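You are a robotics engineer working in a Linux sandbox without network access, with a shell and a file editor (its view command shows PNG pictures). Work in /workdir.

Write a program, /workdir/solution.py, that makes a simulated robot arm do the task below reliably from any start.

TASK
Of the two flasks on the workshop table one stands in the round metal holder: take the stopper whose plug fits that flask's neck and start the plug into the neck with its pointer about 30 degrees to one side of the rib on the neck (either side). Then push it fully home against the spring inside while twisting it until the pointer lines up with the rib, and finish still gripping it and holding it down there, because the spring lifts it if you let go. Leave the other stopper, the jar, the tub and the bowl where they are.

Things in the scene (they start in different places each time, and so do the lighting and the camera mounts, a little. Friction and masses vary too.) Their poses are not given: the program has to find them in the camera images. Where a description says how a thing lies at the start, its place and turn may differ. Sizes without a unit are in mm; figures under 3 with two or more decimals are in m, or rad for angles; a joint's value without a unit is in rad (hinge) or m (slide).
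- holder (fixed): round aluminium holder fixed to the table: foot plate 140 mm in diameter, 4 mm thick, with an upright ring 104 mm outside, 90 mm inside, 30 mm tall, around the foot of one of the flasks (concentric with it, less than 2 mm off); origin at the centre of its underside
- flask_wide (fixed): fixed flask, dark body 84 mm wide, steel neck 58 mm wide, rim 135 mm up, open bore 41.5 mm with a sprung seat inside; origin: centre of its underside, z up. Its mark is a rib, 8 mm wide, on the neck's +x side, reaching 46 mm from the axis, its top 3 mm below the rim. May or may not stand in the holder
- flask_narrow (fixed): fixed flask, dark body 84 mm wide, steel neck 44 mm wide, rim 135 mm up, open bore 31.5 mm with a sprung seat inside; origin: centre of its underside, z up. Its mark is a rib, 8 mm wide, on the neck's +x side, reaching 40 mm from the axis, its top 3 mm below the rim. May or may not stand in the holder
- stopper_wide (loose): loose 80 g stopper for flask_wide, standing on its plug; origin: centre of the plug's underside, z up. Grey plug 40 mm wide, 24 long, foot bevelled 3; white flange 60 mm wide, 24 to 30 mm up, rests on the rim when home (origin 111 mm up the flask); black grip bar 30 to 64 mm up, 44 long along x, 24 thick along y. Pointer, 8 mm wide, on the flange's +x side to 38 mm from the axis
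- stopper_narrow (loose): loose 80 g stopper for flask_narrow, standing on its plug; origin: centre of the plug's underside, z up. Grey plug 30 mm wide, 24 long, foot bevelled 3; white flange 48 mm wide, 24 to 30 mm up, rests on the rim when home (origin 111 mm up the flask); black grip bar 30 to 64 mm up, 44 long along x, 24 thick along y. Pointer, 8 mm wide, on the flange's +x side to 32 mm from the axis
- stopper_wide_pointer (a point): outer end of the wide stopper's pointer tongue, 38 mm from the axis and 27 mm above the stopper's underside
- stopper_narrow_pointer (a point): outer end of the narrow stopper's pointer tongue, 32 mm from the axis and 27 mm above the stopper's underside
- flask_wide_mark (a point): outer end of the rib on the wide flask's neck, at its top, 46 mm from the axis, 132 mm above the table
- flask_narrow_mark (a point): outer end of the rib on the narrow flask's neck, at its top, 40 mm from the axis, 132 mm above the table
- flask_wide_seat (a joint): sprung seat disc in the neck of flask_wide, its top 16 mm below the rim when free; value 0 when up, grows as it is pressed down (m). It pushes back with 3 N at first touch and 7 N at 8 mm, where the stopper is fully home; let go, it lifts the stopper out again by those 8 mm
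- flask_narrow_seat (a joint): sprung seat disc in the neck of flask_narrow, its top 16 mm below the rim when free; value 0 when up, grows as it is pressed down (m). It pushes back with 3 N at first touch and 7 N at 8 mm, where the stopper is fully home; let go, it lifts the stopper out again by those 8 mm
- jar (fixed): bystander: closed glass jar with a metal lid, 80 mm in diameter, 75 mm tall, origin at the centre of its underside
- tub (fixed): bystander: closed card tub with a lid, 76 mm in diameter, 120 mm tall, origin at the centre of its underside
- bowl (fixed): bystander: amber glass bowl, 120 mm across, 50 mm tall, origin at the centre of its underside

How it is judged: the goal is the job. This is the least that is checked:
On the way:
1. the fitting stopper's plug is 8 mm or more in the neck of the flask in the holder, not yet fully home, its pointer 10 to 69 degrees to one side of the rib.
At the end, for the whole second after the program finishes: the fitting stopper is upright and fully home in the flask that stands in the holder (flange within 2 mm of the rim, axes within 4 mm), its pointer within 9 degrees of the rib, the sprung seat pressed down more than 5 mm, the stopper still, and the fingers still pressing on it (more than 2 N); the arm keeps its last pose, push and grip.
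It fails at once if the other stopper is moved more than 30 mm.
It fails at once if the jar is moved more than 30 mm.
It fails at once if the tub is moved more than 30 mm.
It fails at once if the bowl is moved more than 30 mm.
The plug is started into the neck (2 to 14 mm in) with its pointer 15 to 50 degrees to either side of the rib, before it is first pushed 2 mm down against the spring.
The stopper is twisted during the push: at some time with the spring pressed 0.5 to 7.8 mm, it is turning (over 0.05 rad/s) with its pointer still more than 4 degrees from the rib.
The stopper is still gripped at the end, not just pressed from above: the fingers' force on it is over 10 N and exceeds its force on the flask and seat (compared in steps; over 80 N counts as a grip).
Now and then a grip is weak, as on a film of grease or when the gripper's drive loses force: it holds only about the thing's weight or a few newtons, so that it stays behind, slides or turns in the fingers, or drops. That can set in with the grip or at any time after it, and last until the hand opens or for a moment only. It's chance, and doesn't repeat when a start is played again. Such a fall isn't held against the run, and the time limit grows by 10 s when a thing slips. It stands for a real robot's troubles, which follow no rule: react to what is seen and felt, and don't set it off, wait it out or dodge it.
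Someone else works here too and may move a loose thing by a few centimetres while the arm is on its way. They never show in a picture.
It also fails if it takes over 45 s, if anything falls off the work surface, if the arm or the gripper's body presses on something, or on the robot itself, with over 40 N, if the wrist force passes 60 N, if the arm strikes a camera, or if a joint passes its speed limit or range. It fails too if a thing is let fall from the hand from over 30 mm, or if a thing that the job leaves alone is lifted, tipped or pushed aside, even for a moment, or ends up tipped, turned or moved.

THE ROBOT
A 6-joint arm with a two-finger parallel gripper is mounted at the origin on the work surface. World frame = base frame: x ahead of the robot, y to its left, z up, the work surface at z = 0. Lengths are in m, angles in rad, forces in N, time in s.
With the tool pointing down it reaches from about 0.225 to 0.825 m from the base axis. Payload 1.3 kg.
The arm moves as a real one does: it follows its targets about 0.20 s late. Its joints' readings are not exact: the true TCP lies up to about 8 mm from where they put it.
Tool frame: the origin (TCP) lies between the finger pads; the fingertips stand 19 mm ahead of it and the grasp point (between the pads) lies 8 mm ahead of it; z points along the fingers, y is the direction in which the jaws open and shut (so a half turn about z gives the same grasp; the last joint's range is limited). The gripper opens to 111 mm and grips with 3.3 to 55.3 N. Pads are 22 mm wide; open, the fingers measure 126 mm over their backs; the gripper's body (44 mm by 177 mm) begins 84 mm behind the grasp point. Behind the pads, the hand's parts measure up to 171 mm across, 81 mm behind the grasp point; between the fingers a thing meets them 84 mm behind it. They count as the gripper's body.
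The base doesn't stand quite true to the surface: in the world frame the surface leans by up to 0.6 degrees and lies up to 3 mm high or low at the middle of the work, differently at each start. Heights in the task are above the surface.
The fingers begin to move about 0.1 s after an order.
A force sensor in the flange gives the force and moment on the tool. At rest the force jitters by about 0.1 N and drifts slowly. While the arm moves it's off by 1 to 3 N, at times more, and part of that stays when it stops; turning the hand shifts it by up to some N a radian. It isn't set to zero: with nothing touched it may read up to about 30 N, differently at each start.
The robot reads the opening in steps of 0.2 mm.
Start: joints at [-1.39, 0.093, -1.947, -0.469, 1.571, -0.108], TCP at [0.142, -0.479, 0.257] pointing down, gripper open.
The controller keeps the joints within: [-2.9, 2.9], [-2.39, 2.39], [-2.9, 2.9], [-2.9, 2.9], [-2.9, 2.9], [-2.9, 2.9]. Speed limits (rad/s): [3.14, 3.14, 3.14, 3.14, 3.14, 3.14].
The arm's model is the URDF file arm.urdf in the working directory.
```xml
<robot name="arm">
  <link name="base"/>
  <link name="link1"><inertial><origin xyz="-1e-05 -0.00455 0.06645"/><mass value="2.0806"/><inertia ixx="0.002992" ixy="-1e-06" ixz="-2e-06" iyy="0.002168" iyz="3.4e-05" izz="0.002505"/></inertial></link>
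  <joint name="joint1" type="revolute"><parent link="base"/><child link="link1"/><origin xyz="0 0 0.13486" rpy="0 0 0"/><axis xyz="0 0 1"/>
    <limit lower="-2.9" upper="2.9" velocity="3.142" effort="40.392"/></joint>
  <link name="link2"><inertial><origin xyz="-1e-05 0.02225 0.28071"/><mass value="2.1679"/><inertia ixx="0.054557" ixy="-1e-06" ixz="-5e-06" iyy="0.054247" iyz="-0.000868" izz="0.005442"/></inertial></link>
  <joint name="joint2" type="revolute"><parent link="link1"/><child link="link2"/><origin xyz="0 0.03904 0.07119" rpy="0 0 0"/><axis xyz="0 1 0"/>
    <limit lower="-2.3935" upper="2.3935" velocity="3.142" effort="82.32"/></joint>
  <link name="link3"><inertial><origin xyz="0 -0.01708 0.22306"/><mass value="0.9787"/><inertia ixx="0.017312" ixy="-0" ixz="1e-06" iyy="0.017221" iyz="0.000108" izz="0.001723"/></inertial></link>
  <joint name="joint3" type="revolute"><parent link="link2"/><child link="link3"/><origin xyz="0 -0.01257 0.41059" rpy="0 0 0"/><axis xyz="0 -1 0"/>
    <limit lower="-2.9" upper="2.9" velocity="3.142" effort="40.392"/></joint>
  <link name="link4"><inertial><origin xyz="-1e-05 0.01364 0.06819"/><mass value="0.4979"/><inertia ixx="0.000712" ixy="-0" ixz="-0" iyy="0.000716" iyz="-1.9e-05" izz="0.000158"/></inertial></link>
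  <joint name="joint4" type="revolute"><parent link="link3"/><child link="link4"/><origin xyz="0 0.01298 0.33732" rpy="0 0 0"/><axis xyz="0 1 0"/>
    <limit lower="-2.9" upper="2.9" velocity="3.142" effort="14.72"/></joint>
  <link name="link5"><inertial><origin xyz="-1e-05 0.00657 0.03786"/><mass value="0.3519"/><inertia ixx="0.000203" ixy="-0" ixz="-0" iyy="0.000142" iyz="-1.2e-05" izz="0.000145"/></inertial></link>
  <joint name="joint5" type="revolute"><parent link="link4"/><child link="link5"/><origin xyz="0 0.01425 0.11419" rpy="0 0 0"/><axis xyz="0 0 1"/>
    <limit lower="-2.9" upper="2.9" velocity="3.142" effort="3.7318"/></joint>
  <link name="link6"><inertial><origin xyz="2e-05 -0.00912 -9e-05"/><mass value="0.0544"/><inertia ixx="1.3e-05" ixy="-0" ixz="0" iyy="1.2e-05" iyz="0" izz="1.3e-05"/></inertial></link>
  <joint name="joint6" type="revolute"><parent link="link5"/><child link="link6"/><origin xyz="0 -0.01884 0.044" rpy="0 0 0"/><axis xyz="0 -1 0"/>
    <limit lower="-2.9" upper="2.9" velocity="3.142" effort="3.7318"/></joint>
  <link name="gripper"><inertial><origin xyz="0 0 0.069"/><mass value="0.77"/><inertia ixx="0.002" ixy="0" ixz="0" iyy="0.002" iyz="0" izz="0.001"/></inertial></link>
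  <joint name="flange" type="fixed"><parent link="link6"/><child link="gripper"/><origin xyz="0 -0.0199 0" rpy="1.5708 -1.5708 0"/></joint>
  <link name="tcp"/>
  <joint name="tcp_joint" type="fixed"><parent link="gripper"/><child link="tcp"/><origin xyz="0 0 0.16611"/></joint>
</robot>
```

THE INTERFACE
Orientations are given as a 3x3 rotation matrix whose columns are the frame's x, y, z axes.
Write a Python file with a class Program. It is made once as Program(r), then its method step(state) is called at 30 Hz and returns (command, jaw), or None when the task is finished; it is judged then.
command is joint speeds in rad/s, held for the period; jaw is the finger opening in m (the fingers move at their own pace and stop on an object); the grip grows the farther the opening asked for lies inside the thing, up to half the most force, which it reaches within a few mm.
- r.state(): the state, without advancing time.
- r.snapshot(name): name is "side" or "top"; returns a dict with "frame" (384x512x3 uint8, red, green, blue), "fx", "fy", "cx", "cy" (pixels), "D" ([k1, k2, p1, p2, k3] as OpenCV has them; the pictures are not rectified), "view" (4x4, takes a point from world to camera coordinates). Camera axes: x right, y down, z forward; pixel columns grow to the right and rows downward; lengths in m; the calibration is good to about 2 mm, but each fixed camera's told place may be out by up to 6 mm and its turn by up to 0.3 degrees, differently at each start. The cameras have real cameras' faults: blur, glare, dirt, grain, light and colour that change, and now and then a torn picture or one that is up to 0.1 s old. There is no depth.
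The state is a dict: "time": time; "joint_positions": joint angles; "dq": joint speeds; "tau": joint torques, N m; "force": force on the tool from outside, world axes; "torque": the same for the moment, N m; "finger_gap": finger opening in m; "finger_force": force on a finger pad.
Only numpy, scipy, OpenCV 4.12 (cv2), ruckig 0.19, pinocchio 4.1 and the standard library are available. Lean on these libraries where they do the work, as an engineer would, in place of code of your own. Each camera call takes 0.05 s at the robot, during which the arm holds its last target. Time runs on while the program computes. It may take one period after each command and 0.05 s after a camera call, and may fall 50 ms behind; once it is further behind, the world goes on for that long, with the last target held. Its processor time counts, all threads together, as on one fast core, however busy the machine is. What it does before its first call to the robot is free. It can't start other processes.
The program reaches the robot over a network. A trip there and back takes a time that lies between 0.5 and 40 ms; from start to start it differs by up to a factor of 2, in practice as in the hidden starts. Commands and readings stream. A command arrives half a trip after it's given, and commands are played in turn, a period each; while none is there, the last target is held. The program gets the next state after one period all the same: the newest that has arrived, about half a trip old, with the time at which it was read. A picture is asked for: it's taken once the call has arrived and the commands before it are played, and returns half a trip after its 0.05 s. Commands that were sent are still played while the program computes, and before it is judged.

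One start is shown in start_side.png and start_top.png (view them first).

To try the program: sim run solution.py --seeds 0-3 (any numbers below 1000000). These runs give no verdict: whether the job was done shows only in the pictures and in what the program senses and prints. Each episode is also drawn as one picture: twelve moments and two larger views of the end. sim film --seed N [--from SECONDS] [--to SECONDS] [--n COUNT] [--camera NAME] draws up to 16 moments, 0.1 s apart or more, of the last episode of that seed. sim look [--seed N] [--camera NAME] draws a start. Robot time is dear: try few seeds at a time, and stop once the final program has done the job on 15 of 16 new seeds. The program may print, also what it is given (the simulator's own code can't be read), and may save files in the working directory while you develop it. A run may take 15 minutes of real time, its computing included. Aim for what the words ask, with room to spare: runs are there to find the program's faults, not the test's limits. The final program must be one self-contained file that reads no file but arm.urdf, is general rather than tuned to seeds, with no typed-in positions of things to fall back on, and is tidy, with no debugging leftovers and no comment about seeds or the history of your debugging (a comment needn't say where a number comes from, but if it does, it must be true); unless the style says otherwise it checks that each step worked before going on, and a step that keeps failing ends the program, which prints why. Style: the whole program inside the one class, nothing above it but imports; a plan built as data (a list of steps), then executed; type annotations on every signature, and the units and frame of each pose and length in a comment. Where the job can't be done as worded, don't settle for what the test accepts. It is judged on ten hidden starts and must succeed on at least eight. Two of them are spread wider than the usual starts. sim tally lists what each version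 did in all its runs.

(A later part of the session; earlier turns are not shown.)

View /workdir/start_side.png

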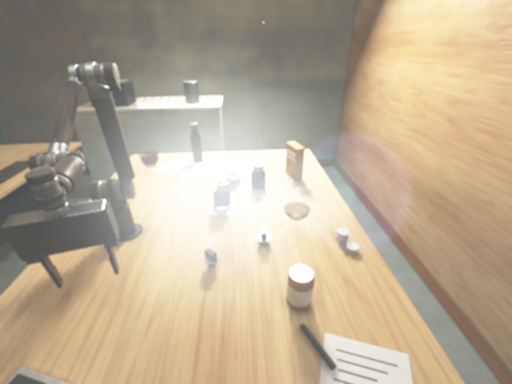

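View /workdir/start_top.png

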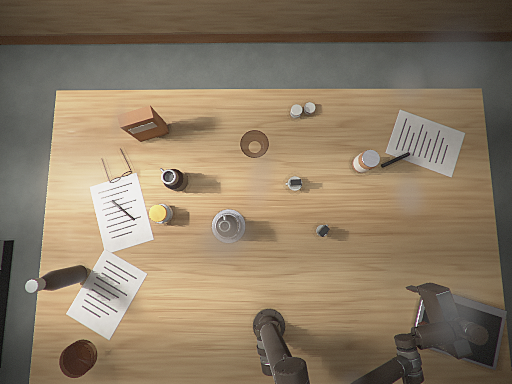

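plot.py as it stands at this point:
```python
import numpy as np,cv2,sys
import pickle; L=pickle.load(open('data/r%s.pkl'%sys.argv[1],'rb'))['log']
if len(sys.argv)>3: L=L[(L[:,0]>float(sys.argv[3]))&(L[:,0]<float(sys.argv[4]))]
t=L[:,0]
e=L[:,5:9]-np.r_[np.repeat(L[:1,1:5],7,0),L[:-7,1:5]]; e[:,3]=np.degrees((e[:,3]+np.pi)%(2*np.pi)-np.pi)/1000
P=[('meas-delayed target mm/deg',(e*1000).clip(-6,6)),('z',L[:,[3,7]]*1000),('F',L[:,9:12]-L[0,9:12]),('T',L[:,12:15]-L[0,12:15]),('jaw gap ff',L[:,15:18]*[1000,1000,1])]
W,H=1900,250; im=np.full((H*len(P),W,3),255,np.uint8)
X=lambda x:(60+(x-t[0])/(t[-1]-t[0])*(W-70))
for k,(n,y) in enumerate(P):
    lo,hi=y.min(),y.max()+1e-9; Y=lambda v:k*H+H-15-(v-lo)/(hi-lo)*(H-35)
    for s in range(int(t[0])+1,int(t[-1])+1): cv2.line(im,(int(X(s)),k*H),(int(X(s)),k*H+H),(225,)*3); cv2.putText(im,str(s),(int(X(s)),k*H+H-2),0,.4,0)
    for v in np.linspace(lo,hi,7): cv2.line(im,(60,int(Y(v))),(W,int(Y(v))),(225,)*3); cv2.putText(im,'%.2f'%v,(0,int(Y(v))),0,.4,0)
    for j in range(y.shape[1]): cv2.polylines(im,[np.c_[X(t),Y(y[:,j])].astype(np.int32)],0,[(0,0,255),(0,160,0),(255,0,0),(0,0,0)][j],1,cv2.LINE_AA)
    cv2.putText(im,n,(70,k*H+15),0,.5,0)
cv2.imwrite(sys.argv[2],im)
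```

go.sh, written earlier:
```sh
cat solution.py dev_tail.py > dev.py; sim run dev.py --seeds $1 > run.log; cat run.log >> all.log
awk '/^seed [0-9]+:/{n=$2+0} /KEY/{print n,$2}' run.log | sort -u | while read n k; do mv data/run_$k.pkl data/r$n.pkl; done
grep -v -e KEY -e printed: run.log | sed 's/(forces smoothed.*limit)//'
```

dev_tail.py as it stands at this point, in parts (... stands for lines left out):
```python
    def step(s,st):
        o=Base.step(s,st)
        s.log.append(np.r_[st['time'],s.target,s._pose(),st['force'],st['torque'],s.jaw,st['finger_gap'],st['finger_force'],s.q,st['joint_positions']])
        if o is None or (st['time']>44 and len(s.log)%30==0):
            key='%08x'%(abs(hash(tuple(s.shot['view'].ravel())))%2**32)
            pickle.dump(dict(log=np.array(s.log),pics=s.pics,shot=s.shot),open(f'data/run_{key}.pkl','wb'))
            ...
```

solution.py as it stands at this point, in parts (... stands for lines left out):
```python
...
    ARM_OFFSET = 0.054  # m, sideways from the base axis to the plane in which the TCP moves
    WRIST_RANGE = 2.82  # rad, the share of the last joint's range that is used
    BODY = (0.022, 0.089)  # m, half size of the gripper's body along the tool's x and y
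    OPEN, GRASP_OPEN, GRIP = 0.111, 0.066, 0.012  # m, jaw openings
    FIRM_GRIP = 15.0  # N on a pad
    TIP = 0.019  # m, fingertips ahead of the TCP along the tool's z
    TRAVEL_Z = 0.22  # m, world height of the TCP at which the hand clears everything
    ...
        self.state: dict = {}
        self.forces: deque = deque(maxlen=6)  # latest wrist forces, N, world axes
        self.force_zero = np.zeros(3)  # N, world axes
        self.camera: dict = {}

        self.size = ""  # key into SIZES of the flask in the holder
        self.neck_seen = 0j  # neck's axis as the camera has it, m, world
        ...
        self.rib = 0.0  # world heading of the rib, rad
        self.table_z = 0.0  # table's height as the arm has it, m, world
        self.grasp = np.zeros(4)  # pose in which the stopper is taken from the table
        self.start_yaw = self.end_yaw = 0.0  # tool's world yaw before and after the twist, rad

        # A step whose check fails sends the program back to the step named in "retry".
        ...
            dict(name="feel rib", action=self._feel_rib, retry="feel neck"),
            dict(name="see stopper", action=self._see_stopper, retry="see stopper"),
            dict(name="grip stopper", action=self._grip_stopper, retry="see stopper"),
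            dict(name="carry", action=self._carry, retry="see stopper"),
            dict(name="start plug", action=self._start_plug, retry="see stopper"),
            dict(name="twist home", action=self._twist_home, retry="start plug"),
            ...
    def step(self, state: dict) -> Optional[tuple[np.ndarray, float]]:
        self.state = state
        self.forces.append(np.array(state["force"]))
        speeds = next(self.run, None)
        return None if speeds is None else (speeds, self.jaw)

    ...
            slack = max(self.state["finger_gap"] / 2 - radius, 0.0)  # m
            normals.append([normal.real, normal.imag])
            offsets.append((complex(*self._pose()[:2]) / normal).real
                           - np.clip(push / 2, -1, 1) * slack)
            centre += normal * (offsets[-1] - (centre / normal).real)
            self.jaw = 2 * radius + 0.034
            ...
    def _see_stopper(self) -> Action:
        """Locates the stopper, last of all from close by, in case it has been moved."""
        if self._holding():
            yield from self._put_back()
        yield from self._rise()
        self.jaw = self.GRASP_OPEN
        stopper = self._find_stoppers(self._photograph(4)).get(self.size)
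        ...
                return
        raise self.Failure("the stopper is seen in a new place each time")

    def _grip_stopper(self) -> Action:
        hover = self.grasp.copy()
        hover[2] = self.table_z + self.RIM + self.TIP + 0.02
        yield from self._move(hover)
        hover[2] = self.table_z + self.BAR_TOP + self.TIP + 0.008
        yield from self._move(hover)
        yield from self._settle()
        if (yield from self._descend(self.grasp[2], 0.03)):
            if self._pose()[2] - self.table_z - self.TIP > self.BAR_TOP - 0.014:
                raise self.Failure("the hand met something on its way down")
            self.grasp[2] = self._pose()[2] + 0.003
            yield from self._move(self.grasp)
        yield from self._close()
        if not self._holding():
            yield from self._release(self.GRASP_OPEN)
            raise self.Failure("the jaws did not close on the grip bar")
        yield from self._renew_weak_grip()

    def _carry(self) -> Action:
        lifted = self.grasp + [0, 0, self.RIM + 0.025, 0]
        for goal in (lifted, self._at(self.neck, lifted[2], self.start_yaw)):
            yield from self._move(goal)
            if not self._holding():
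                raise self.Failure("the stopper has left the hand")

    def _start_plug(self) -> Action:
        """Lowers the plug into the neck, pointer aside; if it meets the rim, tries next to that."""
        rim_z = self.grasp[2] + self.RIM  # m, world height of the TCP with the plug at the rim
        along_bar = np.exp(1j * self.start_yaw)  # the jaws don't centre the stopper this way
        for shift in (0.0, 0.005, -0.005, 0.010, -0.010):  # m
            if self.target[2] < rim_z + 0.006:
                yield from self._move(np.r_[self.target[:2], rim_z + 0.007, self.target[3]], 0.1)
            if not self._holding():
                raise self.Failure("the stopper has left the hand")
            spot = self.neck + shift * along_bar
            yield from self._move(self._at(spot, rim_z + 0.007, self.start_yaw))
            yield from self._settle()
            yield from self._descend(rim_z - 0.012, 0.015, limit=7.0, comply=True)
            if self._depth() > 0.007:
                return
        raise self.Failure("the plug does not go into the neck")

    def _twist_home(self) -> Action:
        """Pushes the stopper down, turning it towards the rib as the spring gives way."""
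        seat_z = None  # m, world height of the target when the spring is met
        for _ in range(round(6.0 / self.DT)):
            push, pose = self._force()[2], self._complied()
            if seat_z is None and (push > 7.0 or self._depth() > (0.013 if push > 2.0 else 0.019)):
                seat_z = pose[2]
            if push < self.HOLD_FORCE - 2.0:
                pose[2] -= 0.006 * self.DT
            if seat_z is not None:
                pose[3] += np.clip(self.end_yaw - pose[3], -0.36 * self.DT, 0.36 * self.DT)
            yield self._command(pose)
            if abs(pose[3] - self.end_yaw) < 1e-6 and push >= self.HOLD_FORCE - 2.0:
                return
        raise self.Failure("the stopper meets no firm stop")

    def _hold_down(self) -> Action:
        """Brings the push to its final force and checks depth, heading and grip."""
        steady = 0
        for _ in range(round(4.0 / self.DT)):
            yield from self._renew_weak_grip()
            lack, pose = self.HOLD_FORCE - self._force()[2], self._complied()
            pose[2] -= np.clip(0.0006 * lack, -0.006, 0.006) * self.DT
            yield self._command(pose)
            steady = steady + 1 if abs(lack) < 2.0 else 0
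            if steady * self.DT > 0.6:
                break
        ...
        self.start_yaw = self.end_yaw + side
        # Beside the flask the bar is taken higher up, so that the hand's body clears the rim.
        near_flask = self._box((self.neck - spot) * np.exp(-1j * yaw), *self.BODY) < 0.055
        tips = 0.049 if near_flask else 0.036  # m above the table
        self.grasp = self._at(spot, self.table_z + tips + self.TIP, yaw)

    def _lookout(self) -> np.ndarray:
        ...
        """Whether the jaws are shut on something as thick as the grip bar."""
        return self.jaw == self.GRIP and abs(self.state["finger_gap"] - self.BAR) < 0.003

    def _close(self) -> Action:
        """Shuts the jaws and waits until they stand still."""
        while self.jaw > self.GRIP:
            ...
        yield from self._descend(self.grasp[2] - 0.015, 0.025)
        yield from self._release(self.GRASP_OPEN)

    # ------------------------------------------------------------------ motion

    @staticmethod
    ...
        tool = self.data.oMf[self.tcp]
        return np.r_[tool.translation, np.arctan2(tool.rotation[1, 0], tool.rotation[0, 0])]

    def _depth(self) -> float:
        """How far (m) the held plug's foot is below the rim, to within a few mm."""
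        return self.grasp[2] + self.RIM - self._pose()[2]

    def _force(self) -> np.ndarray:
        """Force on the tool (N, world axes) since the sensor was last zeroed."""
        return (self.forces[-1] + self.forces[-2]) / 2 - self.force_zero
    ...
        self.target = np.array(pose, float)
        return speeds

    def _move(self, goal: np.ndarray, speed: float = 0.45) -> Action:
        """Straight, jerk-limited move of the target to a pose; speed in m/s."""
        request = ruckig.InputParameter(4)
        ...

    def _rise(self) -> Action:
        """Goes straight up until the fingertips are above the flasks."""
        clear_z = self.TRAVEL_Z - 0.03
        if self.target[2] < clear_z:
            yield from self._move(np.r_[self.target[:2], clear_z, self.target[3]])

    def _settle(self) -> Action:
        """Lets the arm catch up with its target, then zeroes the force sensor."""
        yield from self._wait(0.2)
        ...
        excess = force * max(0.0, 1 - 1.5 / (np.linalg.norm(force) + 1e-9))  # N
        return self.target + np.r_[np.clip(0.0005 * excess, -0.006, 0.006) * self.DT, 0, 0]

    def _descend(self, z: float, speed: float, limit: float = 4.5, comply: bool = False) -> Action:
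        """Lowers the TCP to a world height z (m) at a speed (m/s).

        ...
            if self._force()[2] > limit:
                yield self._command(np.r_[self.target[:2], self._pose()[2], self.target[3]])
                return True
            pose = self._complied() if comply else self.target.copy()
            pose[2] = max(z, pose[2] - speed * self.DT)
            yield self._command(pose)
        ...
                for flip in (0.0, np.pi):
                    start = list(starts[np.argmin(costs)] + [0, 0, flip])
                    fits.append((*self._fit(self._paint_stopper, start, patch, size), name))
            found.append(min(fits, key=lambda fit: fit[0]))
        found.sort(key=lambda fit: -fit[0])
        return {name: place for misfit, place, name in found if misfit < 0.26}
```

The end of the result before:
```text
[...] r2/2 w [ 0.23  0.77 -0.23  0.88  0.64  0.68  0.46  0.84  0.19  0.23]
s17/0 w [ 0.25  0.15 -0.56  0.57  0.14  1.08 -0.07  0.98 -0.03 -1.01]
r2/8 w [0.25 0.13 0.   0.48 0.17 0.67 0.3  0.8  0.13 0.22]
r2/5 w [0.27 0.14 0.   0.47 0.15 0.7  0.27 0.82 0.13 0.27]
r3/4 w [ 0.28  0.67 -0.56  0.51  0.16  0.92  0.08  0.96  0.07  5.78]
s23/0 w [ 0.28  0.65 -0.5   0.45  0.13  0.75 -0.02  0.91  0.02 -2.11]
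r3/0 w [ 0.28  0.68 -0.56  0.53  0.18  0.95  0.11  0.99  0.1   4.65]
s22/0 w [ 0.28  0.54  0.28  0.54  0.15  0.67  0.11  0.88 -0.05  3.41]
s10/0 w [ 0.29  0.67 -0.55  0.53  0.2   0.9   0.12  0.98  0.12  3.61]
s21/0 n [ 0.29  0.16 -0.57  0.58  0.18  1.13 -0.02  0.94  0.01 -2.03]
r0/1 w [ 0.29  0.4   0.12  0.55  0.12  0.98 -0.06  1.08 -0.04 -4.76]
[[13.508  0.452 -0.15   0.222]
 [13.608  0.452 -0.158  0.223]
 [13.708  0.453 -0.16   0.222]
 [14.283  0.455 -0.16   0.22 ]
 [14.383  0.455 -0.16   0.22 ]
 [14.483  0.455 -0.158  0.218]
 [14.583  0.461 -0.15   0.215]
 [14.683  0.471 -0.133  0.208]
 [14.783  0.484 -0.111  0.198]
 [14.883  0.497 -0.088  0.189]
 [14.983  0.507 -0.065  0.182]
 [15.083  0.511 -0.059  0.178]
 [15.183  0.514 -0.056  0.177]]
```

```bash
cd /workdir; cat > edit2.py <<'E'
s=open('solution.py').read()
def rep(a,b):
    global s
    assert s.count(a)==1,a; s=s.replace(a,b)
def span(a,b,t):
    global s
    i=s.index(a); j=s.index(b,i) if b else len(s); s=s[:i]+t+s[j:]
rep("- np.clip(push / 2, -1, 1) * slack","+ np.clip(push / 2, -1, 1) * slack")
span("            found.append(min(fits",None,'''            misfit, place, name = min(fits, key=lambda fit: fit[0])
            bar, _, flange = self._paint_stopper(place, patch, self.SIZES[name])[1][:3]
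            white_flange = flange[0] > 1.15 * bar[0] and flange[1] > max(bar[1], 0.15)
            if misfit < 0.27 and white_flange and 0.22 < abs(centre) < 0.84:
                found.append((misfit, name, place))
        return {name: place for _, name, place in sorted(found, key=lambda fit: -fit[0])}
''')
span("    def _grip_stopper","    def _twist_home",'''    def _grip_stopper(self) -> Action:
        """Takes the grip bar, with the fingertips on the flange if there is room for the hand."""
        spot, yaw, floor = complex(*self.grasp[:2]), self.grasp[3], self.table_z + self.TIP
        yield from self._move(self._at(spot, floor + self.RIM + 0.02, yaw))
        yield from self._move_z(floor + self.BAR_TOP + 0.008)
        yield from self._settle()
        if (yield from self._descend(self.grasp[2] + (0.0 if self.standoff else 0.008), 0.03)):
            if self._pose()[2] > floor + self.BAR_TOP - 0.014:
                raise self.Failure("the hand met something on its way down")
            self.grasp[2] = self._pose()[2] + 0.003
            self.standoff = self.grasp[2] - floor - self.FLANGE_TOP
            yield from self._move(self.grasp)
        if self.standoff:
            yield from self._close()
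        elif not (yield from self._seat_fingers(self.grasp[2] - 0.008)):
            yield from self._release(self.GRASP_OPEN)
            raise self.Failure("the fingertips did not meet the flange")
        if not self._holding():
            yield from self._release(self.GRASP_OPEN)
            raise self.Failure("the jaws did not close on the grip bar")

    def _lift(self) -> Action:
        """Lifts the stopper above the rim; if the grip has weakened, first grips it afresh."""
        if self.grip_faltered and self._holding():
            yield from self._set_down()
            if self.standoff:
                yield from self._release(self.LOOSE)
                yield from self._move(self.grasp)
                yield from self._settle()
                yield from self._close()
            else:
                yield from self._seat_fingers(self.grasp[2] - 0.008)
        if self._holding():
            yield from self._move(self.grasp + [0, 0, self.CARRY_HEIGHT, 0],
                                  stop=lambda: self.grip_faltered)
        if self.grip_faltered and self._holding():
            yield from self._wait(self.LAG)
            raise self.Failure("the grip has weakened")

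    def _carry(self) -> Action:
        self._check_held()
        yield from self._move(self._at(self.neck, self.target[2], self.start_yaw))
        self._check_held()

    def _start_plug(self) -> Action:
        """Lowers the plug into the neck, pointer aside; if it meets the rim, tries next to that."""
        along_bar = np.exp(1j * self.start_yaw)  # the jaws don't centre the stopper this way
        for shift in (0.0, 0.005, -0.005, 0.010, -0.010):  # m
            self._check_held()
            yield from self._move_z(max(self.target[2], self._z_at_depth(-0.008)))
            yield from self._move(
                self._at(self.neck + shift * along_bar, self.target[2], self.start_yaw))
            yield from self._settle()
            # A stopper that has slid in the fingers touches early, so all of the way is felt.
            early = yield from self._descend(self._z_at_depth(-0.005), 0.03, limit=3.0, lag=0.0)
            blocked = early or (yield from self._descend(
                self._z_at_depth(0.012), 0.015, 3.0 if self.grip_faltered else 7.0, comply=True))
            on_rim = blocked and abs(self._depth() - 0.001) < 0.004 and self._contact_is_hard()
            if self.grip_faltered or (not on_rim and (blocked or self.standoff)):
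                self.standoff = 0.0
                yield from self._seat_fingers(self._z_at_depth(self.SEAT_DEPTH + 0.0005))
                self._check_held()
            if self._depth() > 0.008:
                return
        raise self.Failure("the plug does not go into the neck")

''')
span("    def _twist_home","    def _hold_down",'''    def _twist_home(self) -> Action:
        """Pushes the stopper down, turning it towards the rib as the spring gives way."""
        twisting = False
        for _ in range(round(6.0 / self.DT)):
            push, pose = self._force()[2], self._complied()
            twisting = twisting or push > 7.0 or self._depth() > self.SEAT_DEPTH - 0.002
            if push < self.HOLD_FORCE - 2.0:
                pose[2] -= 0.006 * self.DT
            if twisting:
                pose[3] += np.clip(self.end_yaw - pose[3], -0.36 * self.DT, 0.36 * self.DT)
            yield self._command(pose)
            if abs(pose[3] - self.end_yaw) < 1e-6 and push >= self.HOLD_FORCE - 2.0:
                return
        raise self.Failure("the stopper meets no firm stop")

''')
rep('''            yield from self._renew_weak_grip()
            lack''','''            if self.grip_faltered:
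                yield from self._release(self.LOOSE)
                yield from self._close()
                steady = 0
            self._check_held()
            lack''')
rep('''        if not self._holding():
            raise self.Failure("the stopper has left the hand")
        if self._depth() < self.PLUG - 0.006:
            raise self.Failure("the stopper is stuck short of home")''','''        if abs(self._depth() - self.PLUG) > 0.003:
            raise self.Failure("the flange is not on the rim")''')
rep('''        tips = 0.049 if near_flask else 0.036  # m above the table
        self.grasp = self._at(spot, self.table_z + tips + self.TIP, yaw)''','''        self.standoff = 0.018 if near_flask else 0.0
        self.grasp = self._at(spot, self.table_z + self.FLANGE_TOP + self.standoff + self.TIP, yaw)''')
span("    def _close","    # ------------------------------------------------------------------ motion",'''    def _check_held(self) -> None:
        if not self._holding():
            raise self.Failure("the stopper has left the hand")

    def _narrow(self, opening: float) -> Action:
        """Brings the jaws gently in to an opening (m)."""
        while self.jaw > opening:
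            self.jaw = max(self.jaw - 0.09 * self.DT, opening)
            yield from self._wait(self.DT)

    def _close(self) -> Action:
        """Shuts the jaws until they stand still; shuts them anew if the pads press too lightly."""
        for attempt in range(self.MAX_FAILURES):
            if attempt:
                yield from self._release(self.LOOSE)
            yield from self._narrow(self.GRIP)
            gap = np.inf
            while gap - self.state["finger_gap"] > 0.0003:
                gap = self.state["finger_gap"]
                yield from self._wait(0.13)
            self.grip_faltered = self.state["finger_force"] < self.FIRM_GRIP
            if not (self.grip_faltered and self._holding()):
                return

    def _release(self, opening: float) -> Action:
        """Opens the jaws to this width (m)."""
        self.jaw = opening
        yield from self._wait(0.35)

    def _seat_fingers(self, lowest: float) -> Action:
        """Slides the loose jaws down the bar of a supported stopper and grips it there.

        The TCP goes no lower than the given world height (m). Returns whether the fingertips
        met the flange. Resting on it, they push the stopper without relying on friction.
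        """
        if self.jaw < self.LOOSE:
            yield from self._release(self.LOOSE)
        else:
            yield from self._narrow(self.LOOSE)
        touched = yield from self._descend(lowest, 0.018, limit=3.5)
        yield from self._close()
        return touched

    def _set_down(self) -> Action:
        """Stands the held stopper where it was taken from, without letting go."""
        if np.linalg.norm(self.target[:2] - self.grasp[:2]) > 0.01:
            yield from self._move_z(self.grasp[2] + self.CARRY_HEIGHT)
            yield from self._move(self.grasp + [0, 0, self.CARRY_HEIGHT, 0])
        if self.target[2] > self.grasp[2] + 0.035:
            yield from self._move_z(self.grasp[2] + 0.035)
            yield from self._settle()
        yield from self._descend(self.grasp[2] - self.standoff - 0.008, 0.025, limit=3.5)

''')
rep("            yield from self._put_back()\n","            yield from self._set_down()\n            yield from self._release(self.GRASP_OPEN)\n")
span("    def _depth","    def _force",'''    def _z_at_depth(self, depth: float) -> float:
        """World height (m) of the TCP with the held plug's foot this far (m) below the rim."""
        return self.table_z + self.RIM - depth + self.FLANGE_TOP + self.standoff + self.TIP

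    def _depth(self) -> float:
        """How far (m) the held plug's foot is below the rim."""
        return self._z_at_depth(0.0) - self._pose()[2]

    def _contact_is_hard(self) -> bool:
        """Whether the last descent ended on something firm rather than on the spring."""
        return self.free_z - self._pose()[2] < 0.0045

''')
span("    def _move(","    def _wait",'''    def _move(self, goal: np.ndarray, stop: Optional[Callable[[], bool]] = None) -> Action:
        """Straight, jerk-limited move of the target to a pose; brakes once stop() is true."""
        request, result = ruckig.InputParameter(4), ruckig.OutputParameter(4)
        request.current_position = self.target.tolist()
        request.target_position = goal.tolist()
        request.max_velocity = [0.45] * 3 + [1.8]  # m/s, rad/s
        request.max_acceleration = [1.0] * 3 + [6.0]
        request.max_jerk = [8.0] * 3 + [40.0]
        request.synchronization = ruckig.Synchronization.Phase
        planner = ruckig.Ruckig(4, self.DT)
        while planner.update(request, result) == ruckig.Result.Working:
            yield self._command(np.array(result.new_position))
            result.pass_to_input(request)
            if stop is not None and stop():
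                request.control_interface = ruckig.ControlInterface.Velocity
        yield self._command(np.array(result.new_position))

    def _move_z(self, z: float) -> Action:
        """Moves the TCP straight up or down to a world height (m)."""
        yield from self._move(np.r_[self.target[:2], z, self.target[3]])

''')
span("        clear_z = self.TRAVEL_Z - 0.03","    def _settle","        yield from self._move_z(max(self.target[2], self.TRAVEL_Z - 0.03))\n\n")
span("    def _descend","            pose = self._complied() if",'''    def _descend(self, z: float, speed: float, limit: float = 4.5, comply: bool = False,
                 lag: float = LAG) -> Action:
        """Lowers the TCP to a world height z (m) at a speed (m/s), feeling on for lag (s).

        Returns whether it stopped early, on an upward force above the limit (N).
        """
        for _ in range(round((max(self.target[2] - z, 0.0) / speed + lag) / self.DT)):
            if self._force()[2] < 2.0:
                self.free_z = self._pose()[2]
            if self._force()[2] > limit:
                yield self._command(np.r_[self.target[:2], self._pose()[2], self.target[3]])
                return True
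''')
rep('''            dict(name="carry"''','''            dict(name="lift", action=self._lift, retry="lift"),
            dict(name="carry"''')
rep('''        self.camera: dict = {}
''','''        self.free_z = 0.0  # m, world height of the TCP when a descent last felt nothing
        self.grip_faltered = False  # whether the pads' force has sagged since the jaws shut
        self.camera: dict = {}
''')
rep('''        self.start_yaw = self.end_yaw = 0.0''','''        self.standoff = 0.0  # m, fingertips above the stopper's flange in the grip
        self.start_yaw = self.end_yaw = 0.0''')
rep('''        speeds = next(''','''        self.grip_faltered = self.grip_faltered or state["finger_force"] < self.FIRM_GRIP
        speeds = next(''')
rep("    OPEN, GRASP_OPEN, GRIP = 0.111, 0.066, 0.012","    OPEN, GRASP_OPEN, LOOSE, GRIP = 0.111, 0.066, 0.034, 0.012")
rep("FIRM_GRIP = 15.0  # N on a pad","FIRM_GRIP = 25.5  # N on a pad; a sound grip gives half the gripper's 55.3 N")
rep("    BAR_TOP =","    FLANGE_TOP = 0.030  # m above the stopper's underside\n    BAR_TOP =")
rep("    PLUG = ","    SEAT_DEPTH = 0.016  # m, the free seat below the rim\n    CARRY_HEIGHT = 0.170  # m above the table; clears the rim even if the stopper has slid down\n    PLUG = ")
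open('solution.py','w').write(s)
E
python3 edit2.py
python3 - <<'E'
s=open('/workdir/dev_tail.py').read()
s=s.replace("        if o is None or (st['time']>44","""        w=s._holding() and st['finger_force']<25.5 and len(s.log)>3 and s.log[-2][17]>25.5
        if w: print(' SAG %.1f'%st['time'])
        if o is None or (st['time']>44""")
open('/workdir/dev_tail.py','w').write(s)
E
bash go.sh 1-6
```

```text
seed 1: ran (28.69 s, 0.51 s of it while the program computed)
  peaks : {'wrist_N': 15.48, 'joint_speed': 0.72}
    narrow rib 4 neck (0.519+0.13j) off (8-8.4j) tz 5.6
     look 12.2 {'narrow': [431, -234, 65], 'wide': [663, -125, 87]}
     look 14.2 {'narrow': [431, -234, 65], 'wide': [663, -125, 87]}
    start plug depth 9.1 xy(bar frame) (3.8-0j) F [7.5 3.7 2.8] ff 28.1 gap 24.1 yawerr 30.9
    hold down depth 23.7 xy(bar frame) (5.6-0.1j) F [-2.  -1.9 12.5] ff 29.1 gap 24.1 yawerr 0.5
    Done: the narrow stopper is home, lined up with the rib and held down.
    see flask 0.0 | feel neck 9.1 | feel rib 11.7 | see stopper 14.2 | grip stopper 19.3 | lift 20.2 | carry 21.7 | start plug 24.3 | twist home 26.8 | hold down 27.4
seed 2: ran (30.45 s, 0.53 s of it while the program computed)
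  peaks : {'wrist_N': 16.54, 'joint_speed': 0.56}
    narrow rib -38 neck (0.461+0.103j) off (-2.6-2.1j) tz 4.8
     look 11.9 {'narrow': [648, -72, 112], 'wide': [391, -273, 104]}
     look 13.6 {'narrow': [649, -72, 112]}
    start plug depth 11.3 xy(bar frame) (-0.2+0j) F [ 0.6 -0.8  0.3] ff 27.6 gap 23.9 yawerr -30.0
    hold down depth 23.8 xy(bar frame) (-1.4-0.4j) F [-0.1 -1.7 12. ] ff 29.0 gap 23.9 yawerr -0.5
    Done: the narrow stopper is home, lined up with the rib and held down.
    see flask 0.0 | feel neck 8.8 | feel rib 11.3 | see stopper 13.6 | grip stopper 18.8 | lift 19.8 | carry 22.0 | start plug 24.6 | twist home 27.4 | hold down 29.1
seed 3: ran (28.69 s, 0.54 s of it while the program computed)
  peaks : {'wrist_N': 16.38, 'joint_speed': 0.55}; upsets: ['stopper_wide was moved 25 mm at 13.3 s']
    narrow rib 4 neck (0.414+0.17j) off (2.5+4.6j) tz 1.9
     look 12.1 {'narrow': [519, -56, -68], 'wide': [712, -47, -158]}
     look 14.0 {'narrow': [519, -57, -68], 'wide': [699, -25, -159]}
    start plug depth 11.9 xy(bar frame) (-1.1+0.1j) F [-3.3  0.6  0.8] ff 29.8 gap 23.9 yawerr -29.9
    hold down depth 24.3 xy(bar frame) (-1.9-0.4j) F [-7.6 -1.8 14.7] ff 31.2 gap 23.9 yawerr -0.2
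    Done: the narrow stopper is home, lined up with the rib and held down.
    see flask 0.0 | feel neck 8.8 | feel rib 11.5 | see stopper 14.0 | grip stopper 19.1 | lift 20.0 | carry 21.1 | start plug 23.7 | twist home 26.8 | hold down 27.4
seed 4: ran (29.74 s, 0.53 s of it while the program computed)
  peaks : {'wrist_N': 16.85, 'joint_speed': 0.73}
    narrow rib -2 neck (0.49+0.059j) off (8.5-1.1j) tz 8.6
     look 11.5 {'narrow': [592, -144, 119], 'wide': [409, -111, -4]}
     look 13.8 {'narrow': [592, -144, 119], 'wide': [408, -111, -3]}
    start plug depth 11.2 xy(bar frame) (0.4+0.3j) F [ 0.  -1.   0.2] ff 27.1 gap 24.3 yawerr 30.0
    hold down depth 23.7 xy(bar frame) (1.4+0.5j) F [-1.3 -0.4 12.4] ff 28.5 gap 24.3 yawerr 0.2
    Done: the narrow stopper is home, lined up with the rib and held down.
    see flask 0.0 | feel neck 8.6 | feel rib 11.0 | see stopper 13.8 | grip stopper 18.9 | lift 19.8 | carry 21.2 | start plug 23.8 | twist home 26.5 | hold down 28.4
seed 5: ran (28.45 s, 0.47 s of it while the program computed)
  peaks : {'wrist_N': 17.38, 'joint_speed': 0.79}
    wide rib -59 neck (0.556+0.166j) off (4.7+0.1j) tz 5.9
     look 12.0 {'narrow': [546, -125, 112], 'wide': [524, -30, -150]}
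     look 13.9 {'narrow': [547, -125, 111], 'wide': [523, -31, -150]}
    start plug depth 11.5 xy(bar frame) (-0.3+0.1j) F [-0.8 -1.2 -0.3] ff 27.4 gap 24.3 yawerr -30.0
    hold down depth 23.6 xy(bar frame) (-0.9-0.3j) F [-6.  -1.3 14.8] ff 28.5 gap 24.3 yawerr -0.4
    Done: the wide stopper is home, lined up with the rib and held down.
    see flask 0.0 | feel neck 8.8 | feel rib 11.4 | see stopper 13.9 | grip stopper 19.1 | lift 20.1 | carry 21.1 | start plug 23.8 | twist home 26.5 | hold down 27.1
seed 6: ran (29.19 s, 0.52 s of it while the program computed)
  peaks : {'wrist_N': 15.53, 'joint_speed': 0.75}
    wide rib -23 neck (0.6+0.219j) off (7+2.1j) tz 8.8
     look 11.9 {'narrow': [518, -183, 105], 'wide': [586, -43, 106]}
     look 14.2 {'wide': [586, -43, 106]}
    start plug depth 10.9 xy(bar frame) (0.4-0.2j) F [ 1.7 -1.   0.7] ff 29.4 gap 23.9 yawerr 30.0
    hold down depth 24.0 xy(bar frame) (1+0.4j) F [-5.  -2.1 14.6] ff 30.8 gap 23.9 yawerr 0.6
    Done: the wide stopper is home, lined up with the rib and held down.
    see flask 0.0 | feel neck 8.8 | feel rib 11.4 | see stopper 14.2 | grip stopper 19.4 | lift 20.4 | carry 21.8 | start plug 24.5 | twist home 27.3 | hold down 27.9
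seed 1 drawn, picture: /workdir/pics/film_36_1.png
seed 2 drawn, picture: /workdir/pics/film_36_2.png
seed 3 drawn, picture: /workdir/pics/film_36_3.png
seed 4 drawn, picture: /workdir/pics/film_36_4.png
seed 5 drawn, picture: /workdir/pics/film_36_5.png
seed 6 drawn, picture: /workdir/pics/film_36_6.png
6 run
```

View /workdir/pics/film_36_5.png

```bash
cd /workdir; python3 plot.py 3 a.png 16 29; python3 -c "
import pickle,numpy as np
np.set_printoptions(suppress=True,linewidth=150)
L=pickle.load(open('data/r3.pkl','rb'))['log']; print(L[(L[:,0]>12.7)&(L[:,0]<13.7)][::3][:,[0,5,6,7]].round(3))
for s in (3,1):
  L=pickle.load(open(f'data/r{s}.pkl','rb'))['log']; M=L[L[:,0]>23.2][::5]; print(np.c_[M[:,0],24+(L[-1,7]-M[:,7])*1000,np.degrees(M[:,8]-L[-1,4]),M[:,9:12]-L[(L[:,0]>22.3)&(L[:,0]<23)].mean(0)[9:12]].round(1))"
```

View /workdir/a.png

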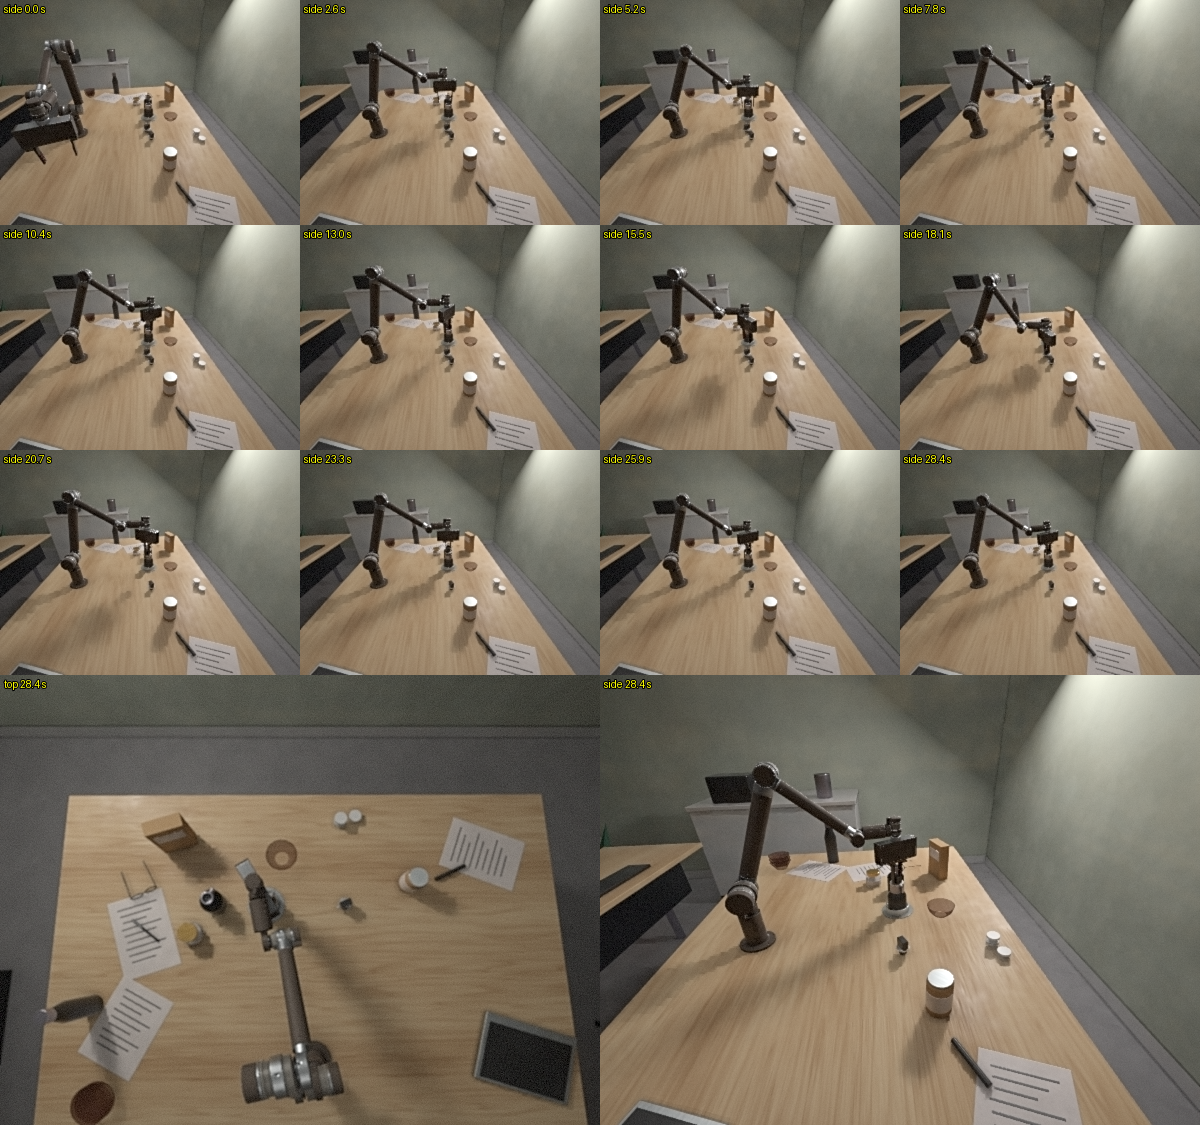

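```text
[[12.733  0.452  0.173  0.191]
 [12.833  0.456  0.16   0.194]
 [12.933  0.46   0.14   0.197]
 [13.033  0.464  0.11   0.199]
 [13.133  0.469  0.072  0.203]
 [13.233  0.471  0.03   0.203]
 [13.333  0.475 -0.014  0.208]
 [13.433  0.48  -0.058  0.214]
 [13.533  0.483 -0.099  0.218]
 [13.633  0.485 -0.131  0.221]]
[[ 23.2   4.2 -30.   -1.4   0.6   2.3]
 [ 23.4   7.4 -29.9  -1.6  -0.7   0.2]
 [ 23.6   9.9 -29.9  -2.6   0.4   0.3]
 [ 23.7  11.6 -29.9  -3.1   0.6   0.7]
 [ 23.9  12.1 -29.9  -3.8   0.7   1.2]
 [ 24.1  12.8 -29.9  -4.1   0.2   1.1]
 [ 24.2  13.7 -29.9  -5.2   0.4   0.8]
 [ 24.4  14.6 -29.8  -4.    0.8   0.9]
 [ 24.6  15.5 -27.5  -4.    0.8   0.8]
 [ 24.7  16.  -24.4  -6.4  -0.6   3.1]
 [ 24.9  16.7 -21.   -6.4  -0.2   3.7]
 [ 25.1  17.3 -17.6  -5.8   1.1   4.9]
 [ 25.2  18.  -14.2  -5.3  -0.1   3.8]
 [ 25.4  18.7 -10.7  -6.2   0.1   5.1]
 [ 25.6  19.5  -7.3  -5.4  -0.6   5.3]
 [ 25.7  20.2  -3.9  -6.3  -0.7   6.3]
 [ 25.9  20.9  -1.2  -5.9  -0.7   6.6]
 [ 26.1  21.5  -0.4  -5.7  -1.2   5.4]
 [ 26.2  22.2  -0.2  -5.6  -0.6   6.3]
 [ 26.4  22.9  -0.2  -5.3  -0.8   6.8]
 [ 26.6  23.6  -0.2  -5.1  -0.5   6.9]
 [ 26.7  23.9  -0.2  -7.8  -2.1  11.3]
 [ 26.9  23.9  -0.2  -9.   -2.5  14. ]
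 [ 27.1  24.   -0.2  -8.5  -2.4  14.3]
 [ 27.2  24.   -0.2  -7.8  -2.2  15. ]
 [ 27.4  24.   -0.2  -7.5  -1.7  14.7]]
[[23.2 -4.5 30.   1.1 -0.2 -0.7]
 [23.4 -1.7 30.  -0.2 -0.3 -0.5]
 [23.6  0.2 30.  -0.6  0.5  0.8]
 [23.7  0.7 30.  -2.3 -0.2  5.7]
 [23.9  3.4 30.   3.4  1.5  3.3]
 [24.1  5.  30.1  4.1  2.4  4.6]
 [24.2  8.4 30.7  6.5  3.7  2. ]
 [24.4  9.9 30.9  6.1  3.7  1.4]
 [24.6 11.  30.9  6.5  3.6  1.6]
 [24.7 12.4 30.9  6.1  3.8  2. ]
 [24.9 13.8 30.9  5.5  2.8  1.6]
 [25.1 15.2 30.7  4.6  3.2  0.6]
 [25.2 16.1 28.7  2.6  2.7  3.2]
 [25.4 17.1 25.5  1.5  1.7  3.7]
 [25.6 18.1 22.1  2.6  1.5  3.2]
 [25.7 19.  18.7  2.9  0.6  4.3]
 [25.9 20.  15.3  1.5  1.3  4.2]
 [26.1 20.9 11.8  3.2 -0.3  4.6]
 [26.2 22.   8.4  2.3  0.3  5.1]
 [26.4 23.   4.9  0.7 -0.9  5.3]
 [26.6 23.9  1.9 -0.2 -1.3  6.4]
 [26.7 23.9  0.8 -2.  -1.8 10.3]
 [26.9 24.   0.6 -2.6 -2.  11.6]
 [27.1 24.   0.5 -2.6 -1.7 11.7]
 [27.2 24.   0.5 -2.6 -2.4 11.7]
 [27.4 24.   0.5 -2.9 -2.1 11.8]]
```

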